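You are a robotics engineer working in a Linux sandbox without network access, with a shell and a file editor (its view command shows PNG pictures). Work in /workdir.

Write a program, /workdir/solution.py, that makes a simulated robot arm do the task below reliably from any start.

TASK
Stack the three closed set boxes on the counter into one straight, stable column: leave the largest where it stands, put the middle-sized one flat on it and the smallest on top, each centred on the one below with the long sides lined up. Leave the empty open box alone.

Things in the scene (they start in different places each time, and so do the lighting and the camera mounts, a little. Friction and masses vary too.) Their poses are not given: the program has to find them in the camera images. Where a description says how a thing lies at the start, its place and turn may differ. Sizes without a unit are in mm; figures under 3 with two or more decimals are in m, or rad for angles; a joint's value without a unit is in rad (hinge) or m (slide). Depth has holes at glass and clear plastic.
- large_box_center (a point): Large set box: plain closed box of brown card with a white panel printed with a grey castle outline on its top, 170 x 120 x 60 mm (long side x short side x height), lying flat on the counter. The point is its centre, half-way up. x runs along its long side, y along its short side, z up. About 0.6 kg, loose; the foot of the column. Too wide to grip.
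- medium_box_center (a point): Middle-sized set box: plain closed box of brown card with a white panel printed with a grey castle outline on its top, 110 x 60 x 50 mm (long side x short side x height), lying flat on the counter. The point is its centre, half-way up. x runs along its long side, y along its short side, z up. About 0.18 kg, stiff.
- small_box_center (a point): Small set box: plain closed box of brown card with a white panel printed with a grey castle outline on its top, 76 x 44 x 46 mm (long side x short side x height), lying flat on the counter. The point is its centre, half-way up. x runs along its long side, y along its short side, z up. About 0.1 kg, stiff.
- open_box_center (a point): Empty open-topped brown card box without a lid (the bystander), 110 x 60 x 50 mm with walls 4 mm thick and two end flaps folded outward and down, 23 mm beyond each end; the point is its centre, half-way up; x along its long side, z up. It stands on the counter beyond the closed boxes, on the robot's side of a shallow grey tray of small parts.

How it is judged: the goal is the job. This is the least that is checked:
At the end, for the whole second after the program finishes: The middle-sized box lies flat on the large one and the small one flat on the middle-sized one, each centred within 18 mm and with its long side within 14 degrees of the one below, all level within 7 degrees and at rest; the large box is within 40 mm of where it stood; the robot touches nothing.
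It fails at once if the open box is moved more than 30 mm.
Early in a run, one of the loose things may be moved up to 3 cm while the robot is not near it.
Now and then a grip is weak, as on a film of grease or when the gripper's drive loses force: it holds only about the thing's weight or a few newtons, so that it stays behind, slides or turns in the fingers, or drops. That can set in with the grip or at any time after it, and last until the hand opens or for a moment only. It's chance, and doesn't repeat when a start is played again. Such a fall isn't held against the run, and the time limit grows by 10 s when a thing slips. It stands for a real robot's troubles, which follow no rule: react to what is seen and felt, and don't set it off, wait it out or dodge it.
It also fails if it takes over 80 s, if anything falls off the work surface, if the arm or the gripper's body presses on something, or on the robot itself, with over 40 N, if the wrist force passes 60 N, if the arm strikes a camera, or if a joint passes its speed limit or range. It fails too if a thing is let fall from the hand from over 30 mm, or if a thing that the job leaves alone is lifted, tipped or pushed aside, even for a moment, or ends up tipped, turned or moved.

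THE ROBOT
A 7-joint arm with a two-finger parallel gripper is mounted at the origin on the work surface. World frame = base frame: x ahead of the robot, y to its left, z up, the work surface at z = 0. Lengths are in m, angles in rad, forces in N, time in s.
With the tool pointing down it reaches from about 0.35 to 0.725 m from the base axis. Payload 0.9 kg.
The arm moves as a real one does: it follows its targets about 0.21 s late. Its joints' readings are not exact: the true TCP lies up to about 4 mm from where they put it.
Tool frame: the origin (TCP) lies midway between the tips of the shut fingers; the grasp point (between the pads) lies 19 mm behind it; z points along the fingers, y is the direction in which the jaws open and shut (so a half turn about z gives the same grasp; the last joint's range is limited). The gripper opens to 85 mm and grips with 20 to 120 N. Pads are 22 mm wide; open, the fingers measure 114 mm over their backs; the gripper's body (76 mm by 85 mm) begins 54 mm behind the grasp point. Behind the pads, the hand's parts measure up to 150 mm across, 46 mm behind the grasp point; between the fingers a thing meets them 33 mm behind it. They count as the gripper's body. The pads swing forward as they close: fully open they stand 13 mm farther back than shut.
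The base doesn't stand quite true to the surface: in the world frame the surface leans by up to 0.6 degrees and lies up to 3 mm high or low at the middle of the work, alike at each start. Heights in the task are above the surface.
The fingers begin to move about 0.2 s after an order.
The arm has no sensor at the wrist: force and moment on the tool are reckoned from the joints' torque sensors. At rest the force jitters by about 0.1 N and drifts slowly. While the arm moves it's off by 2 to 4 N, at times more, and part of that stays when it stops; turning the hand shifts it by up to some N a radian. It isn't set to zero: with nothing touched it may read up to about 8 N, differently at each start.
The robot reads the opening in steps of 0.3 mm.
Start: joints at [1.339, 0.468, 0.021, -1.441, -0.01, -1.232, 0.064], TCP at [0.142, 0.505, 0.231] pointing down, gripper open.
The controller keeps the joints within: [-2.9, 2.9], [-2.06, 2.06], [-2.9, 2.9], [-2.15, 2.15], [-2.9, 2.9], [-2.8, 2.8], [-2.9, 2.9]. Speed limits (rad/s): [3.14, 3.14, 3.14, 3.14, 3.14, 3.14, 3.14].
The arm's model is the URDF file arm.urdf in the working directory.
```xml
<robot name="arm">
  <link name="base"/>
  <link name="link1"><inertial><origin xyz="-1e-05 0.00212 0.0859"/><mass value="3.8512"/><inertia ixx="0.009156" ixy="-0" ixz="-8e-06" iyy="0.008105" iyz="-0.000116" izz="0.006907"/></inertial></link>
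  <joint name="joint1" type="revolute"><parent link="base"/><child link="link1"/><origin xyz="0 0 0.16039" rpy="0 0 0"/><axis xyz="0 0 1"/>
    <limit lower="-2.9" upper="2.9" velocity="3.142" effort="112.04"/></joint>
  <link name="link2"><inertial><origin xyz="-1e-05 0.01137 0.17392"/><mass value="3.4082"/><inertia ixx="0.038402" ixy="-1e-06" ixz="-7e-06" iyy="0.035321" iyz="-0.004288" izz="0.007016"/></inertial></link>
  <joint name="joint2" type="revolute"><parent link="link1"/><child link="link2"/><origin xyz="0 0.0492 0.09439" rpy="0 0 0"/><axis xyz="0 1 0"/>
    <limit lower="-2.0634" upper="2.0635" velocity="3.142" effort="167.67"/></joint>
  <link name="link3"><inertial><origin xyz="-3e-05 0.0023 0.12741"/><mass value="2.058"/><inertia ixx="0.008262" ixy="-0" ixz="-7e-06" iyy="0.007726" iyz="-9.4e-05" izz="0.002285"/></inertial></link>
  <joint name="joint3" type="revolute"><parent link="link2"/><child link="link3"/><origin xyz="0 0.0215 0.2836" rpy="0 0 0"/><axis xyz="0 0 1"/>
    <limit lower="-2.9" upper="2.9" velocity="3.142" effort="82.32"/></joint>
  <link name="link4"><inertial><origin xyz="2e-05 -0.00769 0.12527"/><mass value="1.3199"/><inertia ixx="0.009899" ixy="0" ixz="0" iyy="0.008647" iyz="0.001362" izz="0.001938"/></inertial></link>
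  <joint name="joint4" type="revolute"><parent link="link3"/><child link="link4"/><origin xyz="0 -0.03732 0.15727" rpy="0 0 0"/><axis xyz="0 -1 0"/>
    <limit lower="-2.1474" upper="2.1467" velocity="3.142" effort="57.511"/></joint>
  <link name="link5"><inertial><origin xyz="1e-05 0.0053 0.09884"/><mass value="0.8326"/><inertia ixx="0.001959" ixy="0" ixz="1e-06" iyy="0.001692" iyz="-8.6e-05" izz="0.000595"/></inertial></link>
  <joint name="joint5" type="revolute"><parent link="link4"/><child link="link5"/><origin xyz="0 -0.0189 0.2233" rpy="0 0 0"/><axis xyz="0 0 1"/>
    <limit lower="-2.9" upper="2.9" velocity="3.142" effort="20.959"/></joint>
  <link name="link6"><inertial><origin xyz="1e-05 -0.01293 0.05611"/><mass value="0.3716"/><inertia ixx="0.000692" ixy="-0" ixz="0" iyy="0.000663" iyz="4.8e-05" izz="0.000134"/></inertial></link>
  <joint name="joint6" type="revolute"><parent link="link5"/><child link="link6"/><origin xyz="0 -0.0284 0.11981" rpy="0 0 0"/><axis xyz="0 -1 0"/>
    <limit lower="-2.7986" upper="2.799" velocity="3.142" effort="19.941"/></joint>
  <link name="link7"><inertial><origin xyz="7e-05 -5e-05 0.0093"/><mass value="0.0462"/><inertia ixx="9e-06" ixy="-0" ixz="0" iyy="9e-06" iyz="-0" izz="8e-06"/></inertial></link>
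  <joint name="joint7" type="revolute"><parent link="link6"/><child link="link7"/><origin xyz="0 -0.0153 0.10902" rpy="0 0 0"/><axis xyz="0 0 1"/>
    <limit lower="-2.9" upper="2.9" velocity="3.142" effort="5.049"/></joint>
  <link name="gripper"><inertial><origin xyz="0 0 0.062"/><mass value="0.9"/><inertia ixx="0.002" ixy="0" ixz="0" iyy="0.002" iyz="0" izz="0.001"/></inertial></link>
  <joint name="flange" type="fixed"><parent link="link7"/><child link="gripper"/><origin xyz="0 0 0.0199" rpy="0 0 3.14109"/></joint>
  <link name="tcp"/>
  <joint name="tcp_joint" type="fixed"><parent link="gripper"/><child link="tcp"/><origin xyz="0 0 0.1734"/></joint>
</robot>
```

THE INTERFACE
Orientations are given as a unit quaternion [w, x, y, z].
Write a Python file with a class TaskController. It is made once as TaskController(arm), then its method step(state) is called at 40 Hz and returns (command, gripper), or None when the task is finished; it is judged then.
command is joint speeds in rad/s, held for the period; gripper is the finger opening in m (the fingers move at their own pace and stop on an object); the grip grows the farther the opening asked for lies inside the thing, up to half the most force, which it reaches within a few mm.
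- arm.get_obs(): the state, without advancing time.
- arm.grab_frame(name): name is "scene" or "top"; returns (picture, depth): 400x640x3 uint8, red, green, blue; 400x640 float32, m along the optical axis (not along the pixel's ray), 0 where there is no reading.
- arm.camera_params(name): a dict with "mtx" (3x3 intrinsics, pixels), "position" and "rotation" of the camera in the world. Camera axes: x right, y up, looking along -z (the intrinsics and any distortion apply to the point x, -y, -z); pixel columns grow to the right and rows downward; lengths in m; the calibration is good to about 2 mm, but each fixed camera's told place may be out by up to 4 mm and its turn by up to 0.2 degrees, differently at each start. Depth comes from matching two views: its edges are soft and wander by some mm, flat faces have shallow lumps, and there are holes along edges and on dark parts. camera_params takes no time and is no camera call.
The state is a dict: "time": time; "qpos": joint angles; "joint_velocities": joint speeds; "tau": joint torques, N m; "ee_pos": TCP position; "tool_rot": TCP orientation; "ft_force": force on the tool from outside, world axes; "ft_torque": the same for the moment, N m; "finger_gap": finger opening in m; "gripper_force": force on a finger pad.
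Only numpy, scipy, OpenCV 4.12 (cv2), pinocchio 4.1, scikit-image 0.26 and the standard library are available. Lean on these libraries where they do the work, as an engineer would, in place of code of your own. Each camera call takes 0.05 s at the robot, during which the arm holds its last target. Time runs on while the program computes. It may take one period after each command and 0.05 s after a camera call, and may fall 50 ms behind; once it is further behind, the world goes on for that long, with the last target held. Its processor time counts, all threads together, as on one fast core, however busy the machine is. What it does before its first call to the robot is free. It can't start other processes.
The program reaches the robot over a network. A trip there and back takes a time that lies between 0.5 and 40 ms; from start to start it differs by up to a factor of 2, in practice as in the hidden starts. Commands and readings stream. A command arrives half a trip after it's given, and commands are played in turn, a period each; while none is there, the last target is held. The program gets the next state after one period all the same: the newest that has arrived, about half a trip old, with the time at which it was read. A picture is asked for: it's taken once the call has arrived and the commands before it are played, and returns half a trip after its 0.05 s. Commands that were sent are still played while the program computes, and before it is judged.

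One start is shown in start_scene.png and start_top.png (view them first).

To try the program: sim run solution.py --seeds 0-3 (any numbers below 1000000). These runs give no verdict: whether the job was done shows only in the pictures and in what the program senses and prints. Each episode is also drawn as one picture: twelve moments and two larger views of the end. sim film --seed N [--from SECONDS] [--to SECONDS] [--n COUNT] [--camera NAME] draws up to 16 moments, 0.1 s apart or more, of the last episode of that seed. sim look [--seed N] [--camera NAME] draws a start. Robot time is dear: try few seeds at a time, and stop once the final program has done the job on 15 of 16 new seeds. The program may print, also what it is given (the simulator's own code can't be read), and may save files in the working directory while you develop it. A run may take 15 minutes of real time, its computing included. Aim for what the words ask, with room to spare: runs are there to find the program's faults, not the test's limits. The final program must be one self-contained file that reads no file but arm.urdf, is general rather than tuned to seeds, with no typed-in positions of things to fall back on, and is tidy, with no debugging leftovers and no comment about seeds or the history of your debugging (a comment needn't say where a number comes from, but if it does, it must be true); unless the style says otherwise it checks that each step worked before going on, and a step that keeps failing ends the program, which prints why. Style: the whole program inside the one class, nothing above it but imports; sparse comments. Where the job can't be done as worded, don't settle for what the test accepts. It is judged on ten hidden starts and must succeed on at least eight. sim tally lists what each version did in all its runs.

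View /workdir/start_scene.png

View /workdir/start_top.png

```bash
cd /workdir; ls -la; sim --help; cat arm.urdf | head -50; nproc
```

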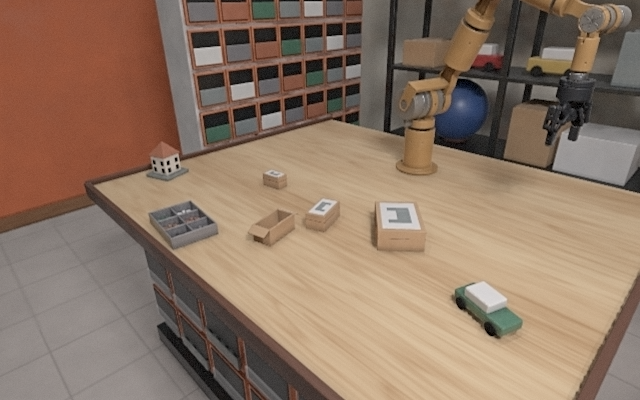

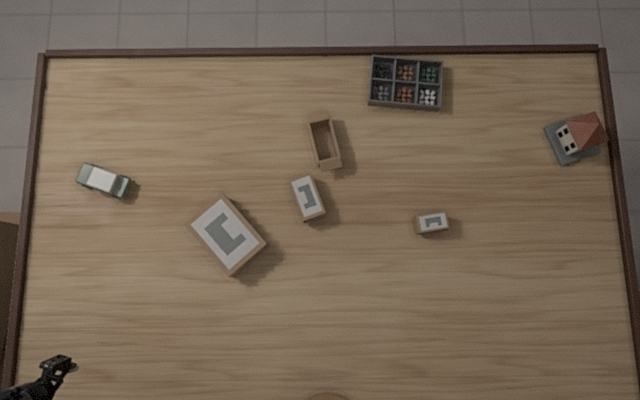

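```text
total 684
drwxr-xr-x  3 agent agent   4096 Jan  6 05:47 .
drwxr-xr-x 23 root  root    4096 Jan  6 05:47 ..
-rw-r--r--  1 agent agent   3454 Jan  1  1970 arm.urdf
drwxr-xr-x  2 agent agent   4096 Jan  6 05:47 pics
-rw-r--r--  1 agent agent 362223 Jan  1  1970 start_scene.png
-rw-r--r--  1 agent agent 319206 Jan  1  1970 start_top.png
usage: sim [-h] {run,look,film,tally} ...

positional arguments:
  {run,look,film,tally}

options:
  -h, --help            show this help message and exit
<robot name="arm">
  <link name="base"/>
  <link name="link1"><inertial><origin xyz="-1e-05 0.00212 0.0859"/><mass value="3.8512"/><inertia ixx="0.009156" ixy="-0" ixz="-8e-06" iyy="0.008105" iyz="-0.000116" izz="0.006907"/></inertial></link>
  <joint name="joint1" type="revolute"><parent link="base"/><child link="link1"/><origin xyz="0 0 0.16039" rpy="0 0 0"/><axis xyz="0 0 1"/>
    <limit lower="-2.9" upper="2.9" velocity="3.142" effort="112.04"/></joint>
  <link name="link2"><inertial><origin xyz="-1e-05 0.01137 0.17392"/><mass value="3.4082"/><inertia ixx="0.038402" ixy="-1e-06" ixz="-7e-06" iyy="0.035321" iyz="-0.004288" izz="0.007016"/></inertial></link>
  <joint name="joint2" type="revolute"><parent link="link1"/><child link="link2"/><origin xyz="0 0.0492 0.09439" rpy="0 0 0"/><axis xyz="0 1 0"/>
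    <limit lower="-2.0634" upper="2.0635" velocity="3.142" effort="167.67"/></joint>
  <link name="link3"><inertial><origin xyz="-3e-05 0.0023 0.12741"/><mass value="2.058"/><inertia ixx="0.008262" ixy="-0" ixz="-7e-06" iyy="0.007726" iyz="-9.4e-05" izz="0.002285"/></inertial></link>
  <joint name="joint3" type="revolute"><parent link="link2"/><child link="link3"/><origin xyz="0 0.0215 0.2836" rpy="0 0 0"/><axis xyz="0 0 1"/>
    <limit lower="-2.9" upper="2.9" velocity="3.142" effort="82.32"/></joint>
  <link name="link4"><inertial><origin xyz="2e-05 -0.00769 0.12527"/><mass value="1.3199"/><inertia ixx="0.009899" ixy="0" ixz="0" iyy="0.008647" iyz="0.001362" izz="0.001938"/></inertial></link>
  <joint name="joint4" type="revolute"><parent link="link3"/><child link="link4"/><origin xyz="0 -0.03732 0.15727" rpy="0 0 0"/><axis xyz="0 -1 0"/>
    <limit lower="-2.1474" upper="2.1467" velocity="3.142" effort="57.511"/></joint>
  <link name="link5"><inertial><origin xyz="1e-05 0.0053 0.09884"/><mass value="0.8326"/><inertia ixx="0.001959" ixy="0" ixz="1e-06" iyy="0.001692" iyz="-8.6e-05" izz="0.000595"/></inertial></link>
  <joint name="joint5" type="revolute"><parent link="link4"/><child link="link5"/><origin xyz="0 -0.0189 0.2233" rpy="0 0 0"/><axis xyz="0 0 1"/>
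    <limit lower="-2.9" upper="2.9" velocity="3.142" effort="20.959"/></joint>
  <link name="link6"><inertial><origin xyz="1e-05 -0.01293 0.05611"/><mass value="0.3716"/><inertia ixx="0.000692" ixy="-0" ixz="0" iyy="0.000663" iyz="4.8e-05" izz="0.000134"/></inertial></link>
  <joint name="joint6" type="revolute"><parent link="link5"/><child link="link6"/><origin xyz="0 -0.0284 0.11981" rpy="0 0 0"/><axis xyz="0 -1 0"/>
    <limit lower="-2.7986" upper="2.799" velocity="3.142" effort="19.941"/></joint>
  <link name="link7"><inertial><origin xyz="7e-05 -5e-05 0.0093"/><mass value="0.0462"/><inertia ixx="9e-06" ixy="-0" ixz="0" iyy="9e-06" iyz="-0" izz="8e-06"/></inertial></link>
  <joint name="joint7" type="revolute"><parent link="link6"/><child link="link7"/><origin xyz="0 -0.0153 0.10902" rpy="0 0 0"/><axis xyz="0 0 1"/>
    <limit lower="-2.9" upper="2.9" velocity="3.142" effort="5.049"/></joint>
  <link name="gripper"><inertial><origin xyz="0 0 0.062"/><mass value="0.9"/><inertia ixx="0.002" ixy="0" ixz="0" iyy="0.002" iyz="0" izz="0.001"/></inertial></link>
  <joint name="flange" type="fixed"><parent link="link7"/><child link="gripper"/><origin xyz="0 0 0.0199" rpy="0 0 3.14109"/></joint>
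  <link name="tcp"/>
  <joint name="tcp_joint" type="fixed"><parent link="gripper"/><child link="tcp"/><origin xyz="0 0 0.1734"/></joint>
</robot>4
```

```bash
cd /workdir; for c in run look film tally; do sim $c --help; done; ls pics
mkdir -p dev data
cat > dev/grab.py <<'E'
import numpy as np, pickle, time, os
class TaskController:
    def __init__(s, arm):
        s.arm=arm
    def step(s, st):
        d={'st':st}
        for n in('top','scene'):
            d[n]=[s.arm.grab_frame(n) for _ in range(3)]
            d[n+'_p']=s.arm.camera_params(n)
        k=len(os.listdir('data'))
        pickle.dump(d,open(f'data/g{k}_{int(time.time()*1000)%100000}.pkl','wb'))
        print(st, d['top_p'], d['scene_p'], s.arm.get_obs()['time'])
        return None
E
sim run dev/grab.py --seeds 0-5; ls data pics
```

```text
usage: sim run [-h] [--seeds SEEDS] [--film] program

positional arguments:
  program

options:
  -h, --help     show this help message and exit
  --seeds SEEDS
  --film
usage: sim look [-h] [--seed SEED] [--camera CAMERA]

options:
  -h, --help       show this help message and exit
  --seed SEED
  --camera CAMERA
usage: sim film [-h] [--seed SEED] [--from START] [--to STOP] [--n N]
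                [--camera CAMERA]

options:
  -h, --help       show this help message and exit
  --seed SEED
  --from START
  --to STOP
  --n N
  --camera CAMERA
usage: sim tally [-h] [program]

positional arguments:
  program

options:
  -h, --help  show this help message and exit
seed 0: ran (1.63 s)
  peaks (forces smoothed over 0.04 s; joint_speed as a share of its limit): {'wrist_N': 0.06, 'joint_speed': 0.0}
  printed:
    {'time': 0.0, 'qpos': array([ 1.33939228,  0.46903992,  0.02056775, -1.44210947, -0.00968878,
           -1.23200773,  0.06441019]), 'joint_velocities': array([-3.07693563e-03, -1.28480205e-03, -2.43891428e-03, -2.81273213e-05,
            1.17099421e-03,  4.43762139e-03,  5.72001800e-04]), 'tau': array([  1.06423515, -29.42551669,  -0.26846087,   8.28246706,
             0.03059065,  -0.76841895,  -0.14490511]), 'ee_pos': array([0.1417873 , 0.50512716, 0.23068334]), 'tool_rot': array([ 4.16623969e-04,  7.96970602e-01,  6.04017646e-01, -6.07319326e-04]), 'ft_force': array([ 2.32802862,  2.21644765, -3.56850863]), 'ft_torque': array([ 0.29062233, -0.54623965, -0.15039388]), 'gripper_force': 0.0, 'finger_gap': 0.085412} {'mtx': array([[476.13121722,   0.        , 324.14584839],
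           [  0.        , 476.13121722, 194.07738612],
           [  0.        ,   0.        ,   1.        ]]), 'position': array([ 0.33992513, -0.00218721,  1.1844607 ]), 'rotation': array([-0.70203705, -0.06484986,  0.06300174,  0.70637756])} {'mtx': array([[400.35418442,   0.        , 318.19104461],
           [  0.        , 400.35418442, 198.00259892],
           [  0.        ,   0.        ,   1.        ]]), 'position': array([1.25088481, 0.77299293, 0.61571413]), 'rotation': array([0.31437432, 0.19212714, 0.4748658 , 0.79922364])} 0.3333
seed 1: ran (1.64 s)
  peaks (forces smoothed over 0.04 s; joint_speed as a share of its limit): {'wrist_N': 0.06, 'joint_speed': 0.0}
  printed:
    {'time': 0.0, 'qpos': array([ 1.33939876,  0.46904586,  0.02055872, -1.44211592, -0.00968695,
           -1.23199058,  0.06439738]), 'joint_velocities': array([-0.00263902, -0.00017266,  0.00327454,  0.00256256,  0.0015469 ,
            0.0021645 ,  0.00142996]), 'tau': array([  0.58110821, -27.68460965,  -0.32067749,   9.56769514,
            -0.57208614,   0.62468606,  -0.14304295]), 'ee_pos': array([0.14178801, 0.50512875, 0.23067843]), 'tool_rot': array([ 4.15930667e-04,  7.96967380e-01,  6.04021901e-01, -6.04834478e-04]), 'ft_force': array([-0.29376959, -3.722944  , -0.96362599]), 'ft_torque': array([-0.16302518,  0.04563459, -0.14510942]), 'gripper_force': 0.0, 'finger_gap': 0.085412} {'mtx': array([[476.13121722,   0.        , 324.14584839],
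           [  0.        , 476.13121722, 194.07738612],
           [  0.        ,   0.        ,   1.        ]]), 'position': array([0.32393556, 0.0071942 , 1.20776131]), 'rotation': array([-0.69657293, -0.06829987,  0.06463452,  0.71129716])} {'mtx': array([[400.35418442,   0.        , 318.19104461],
           [  0.        , 400.35418442, 198.00259892],
           [  0.        ,   0.        ,   1.        ]]), 'position': array([1.25332385, 0.74891478, 0.58069867]), 'rotation': array([0.32163007, 0.19982981, 0.47988745, 0.79141025])} 0.3417
seed 2: ran (1.62 s)
  peaks (forces smoothed over 0.04 s; joint_speed as a share of its limit): {'wrist_N': 0.06, 'joint_speed': 0.0}
  printed:
    {'time': 0.0, 'qpos': array([ 1.33940748,  0.46904608,  0.02056288, -1.44211007, -0.009694  ,
           -1.23198538,  0.0644017 ]), 'joint_velocities': array([ 0.00178452,  0.00102218,  0.00183586, -0.00221133,  0.00117722,
            0.00063648,  0.00050426]), 'tau': array([-1.83963857e-02, -2.93280236e+01, -1.25280849e+00,  9.29569458e+00,
           -8.89251738e-01, -5.87313352e-02, -1.24909913e-02]), 'ee_pos': array([0.14178458, 0.50513437, 0.23068032]), 'tool_rot': array([ 4.14192590e-04,  7.96964236e-01,  6.04026056e-01, -5.99157023e-04]), 'ft_force': array([-0.19424822, -0.09501668, -3.49084582]), 'ft_torque': array([ 0.10217749,  0.24401298, -0.0138951 ]), 'gripper_force': 0.0, 'finger_gap': 0.085412} {'mtx': array([[476.13121722,   0.        , 324.14584839],
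           [  0.        , 476.13121722, 194.07738612],
           [  0.        ,   0.        ,   1.        ]]), 'position': array([0.33343527, 0.02460146, 1.21252156]), 'rotation': array([ 0.70914004,  0.0568129 , -0.07236725, -0.69903911])} {'mtx': array([[400.35418442,   0.        , 318.19104461],
           [  0.        , 400.35418442, 198.00259892],
           [  0.        ,   0.        ,   1.        ]]), 'position': array([1.27027383, 0.77899161, 0.60263196]), 'rotation': array([0.3227971 , 0.18352781, 0.48476742, 0.79190916])} 0.325
seed 3: ran (1.63 s)
  peaks (forces smoothed over 0.04 s; joint_speed as a share of its limit): {'wrist_N': 0.06, 'joint_speed': 0.0}
  printed:
    {'time': 0.0, 'qpos': array([ 1.3394012 ,  0.46904491,  0.02055641, -1.44211081, -0.00967823,
           -1.231994  ,  0.06440374]), 'joint_velocities': array([ 0.00022134,  0.00161321, -0.00054976, -0.00151408, -0.00027363,
           -0.00193074,  0.00011373]), 'tau': array([  0.71839181, -26.42135364,  -0.38524974,   6.94825159,
            -0.11955839,  -0.37275174,  -0.03025664]), 'ee_pos': array([0.1417856 , 0.50513014, 0.23068032]), 'tool_rot': array([ 4.12372951e-04,  7.96970079e-01,  6.04018341e-01, -6.06178933e-04]), 'ft_force': array([1.53564433, 1.06100819, 2.22785444]), 'ft_torque': array([ 0.14657567, -0.14385359, -0.03797265]), 'gripper_force': 0.0, 'finger_gap': 0.085412} {'mtx': array([[476.13121722,   0.        , 324.14584839],
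           [  0.        , 476.13121722, 194.07738612],
           [  0.        ,   0.        ,   1.        ]]), 'position': array([0.34775187, 0.00848275, 1.21159243]), 'rotation': array([ 0.71273758,  0.05973515, -0.04943338, -0.69713212])} {'mtx': array([[400.35418442,   0.        , 318.19104461],
           [  0.        , 400.35418442, 198.00259892],
           [  0.        ,   0.        ,   1.        ]]), 'position': array([1.26943965, 0.76170204, 0.60459363]), 'rotation': array([0.32058957, 0.18983195, 0.47911336, 0.79475565])} 0.3333
seed 4: ran (1.64 s)
  peaks (forces smoothed over 0.04 s; joint_speed as a share of its limit): {'wrist_N': 0.06, 'joint_speed': 0.0}
  printed:
    {'time': 0.0, 'qpos': array([ 1.33940028,  0.46904613,  0.02056105, -1.44210561, -0.0096856 ,
           -1.23199444,  0.06438967]), 'joint_velocities': array([-0.00094811, -0.0013744 , -0.00133361,  0.00067814,  0.00087491,
           -0.0007085 ,  0.00010597]), 'tau': array([ -1.9837793 , -28.02842495,  -2.66438299,   9.41427468,
            -1.90901659,   0.60659005,  -0.3069887 ]), 'ee_pos': array([0.1417865 , 0.50513251, 0.23068147]), 'tool_rot': array([ 4.13030848e-04,  7.96964128e-01,  6.04026195e-01, -6.03242250e-04]), 'ft_force': array([-5.03213947, -1.39167676, -0.96412455]), 'ft_torque': array([-0.15136917,  0.7775002 , -0.29971267]), 'gripper_force': 0.0, 'finger_gap': 0.085412} {'mtx': array([[476.13121722,   0.        , 324.14584839],
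           [  0.        , 476.13121722, 194.07738612],
           [  0.        ,   0.        ,   1.        ]]), 'position': array([ 0.32606793, -0.00485243,  1.20965109]), 'rotation': array([ 0.70818512,  0.07549726, -0.06019694, -0.69939283])} {'mtx': array([[400.35418442,   0.        , 318.19104461],
           [  0.        , 400.35418442, 198.00259892],
           [  0.        ,   0.        ,   1.        ]]), 'position': array([1.26632678, 0.78730734, 0.60307918]), 'rotation': array([0.32552972, 0.19628879, 0.4849109 , 0.78763096])} 0.3417
seed 5: ran (1.63 s)
  peaks (forces smoothed over 0.04 s; joint_speed as a share of its limit): {'wrist_N': 0.06, 'joint_speed': 0.0}
  printed:
    {'time': 0.0, 'qpos': array([ 1.33940168,  0.46903926,  0.02055937, -1.44212069, -0.00968437,
           -1.23200259,  0.06438771]), 'joint_velocities': array([-1.55111089e-03, -2.69912041e-03,  9.51868826e-04, -7.48106015e-05,
            1.04637589e-03, -3.88558774e-03, -1.63030085e-03]), 'tau': array([ -0.24733271, -28.24990908,  -1.0319759 ,   9.61434295,
            -0.26041518,   0.89130514,   0.41259949]), 'ee_pos': array([0.14178436, 0.50512407, 0.23068022]), 'tool_rot': array([ 4.18267571e-04,  7.96963644e-01,  6.04026824e-01, -6.09535374e-04]), 'ft_force': array([-0.43212005, -2.26521582, -0.78255763]), 'ft_torque': array([-0.63972874, -0.01745483,  0.40978325]), 'gripper_force': 0.0, 'finger_gap': 0.085412} {'mtx': array([[476.13121722,   0.        , 324.14584839],
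           [  0.        , 476.13121722, 194.07738612],
           [  0.        ,   0.        ,   1.        ]]), 'position': array([0.33469572, 0.01914137, 1.19789635]), 'rotation': array([-0.69952573, -0.05763418,  0.06646623,  0.70917155])} {'mtx': array([[400.35418442,   0.        , 318.19104461],
           [  0.        , 400.35418442, 198.00259892],
           [  0.        ,   0.        ,   1.        ]]), 'position': array([1.25640492, 0.75886506, 0.60387292]), 'rotation': array([0.3026703 , 0.19601529, 0.48123463, 0.79898806])} 0.3333
6 run
data:
g0_71975.pkl
g1_71980.pkl
g2_71997.pkl
g3_72012.pkl
g4_78102.pkl
g5_78131.pkl

pics:
```

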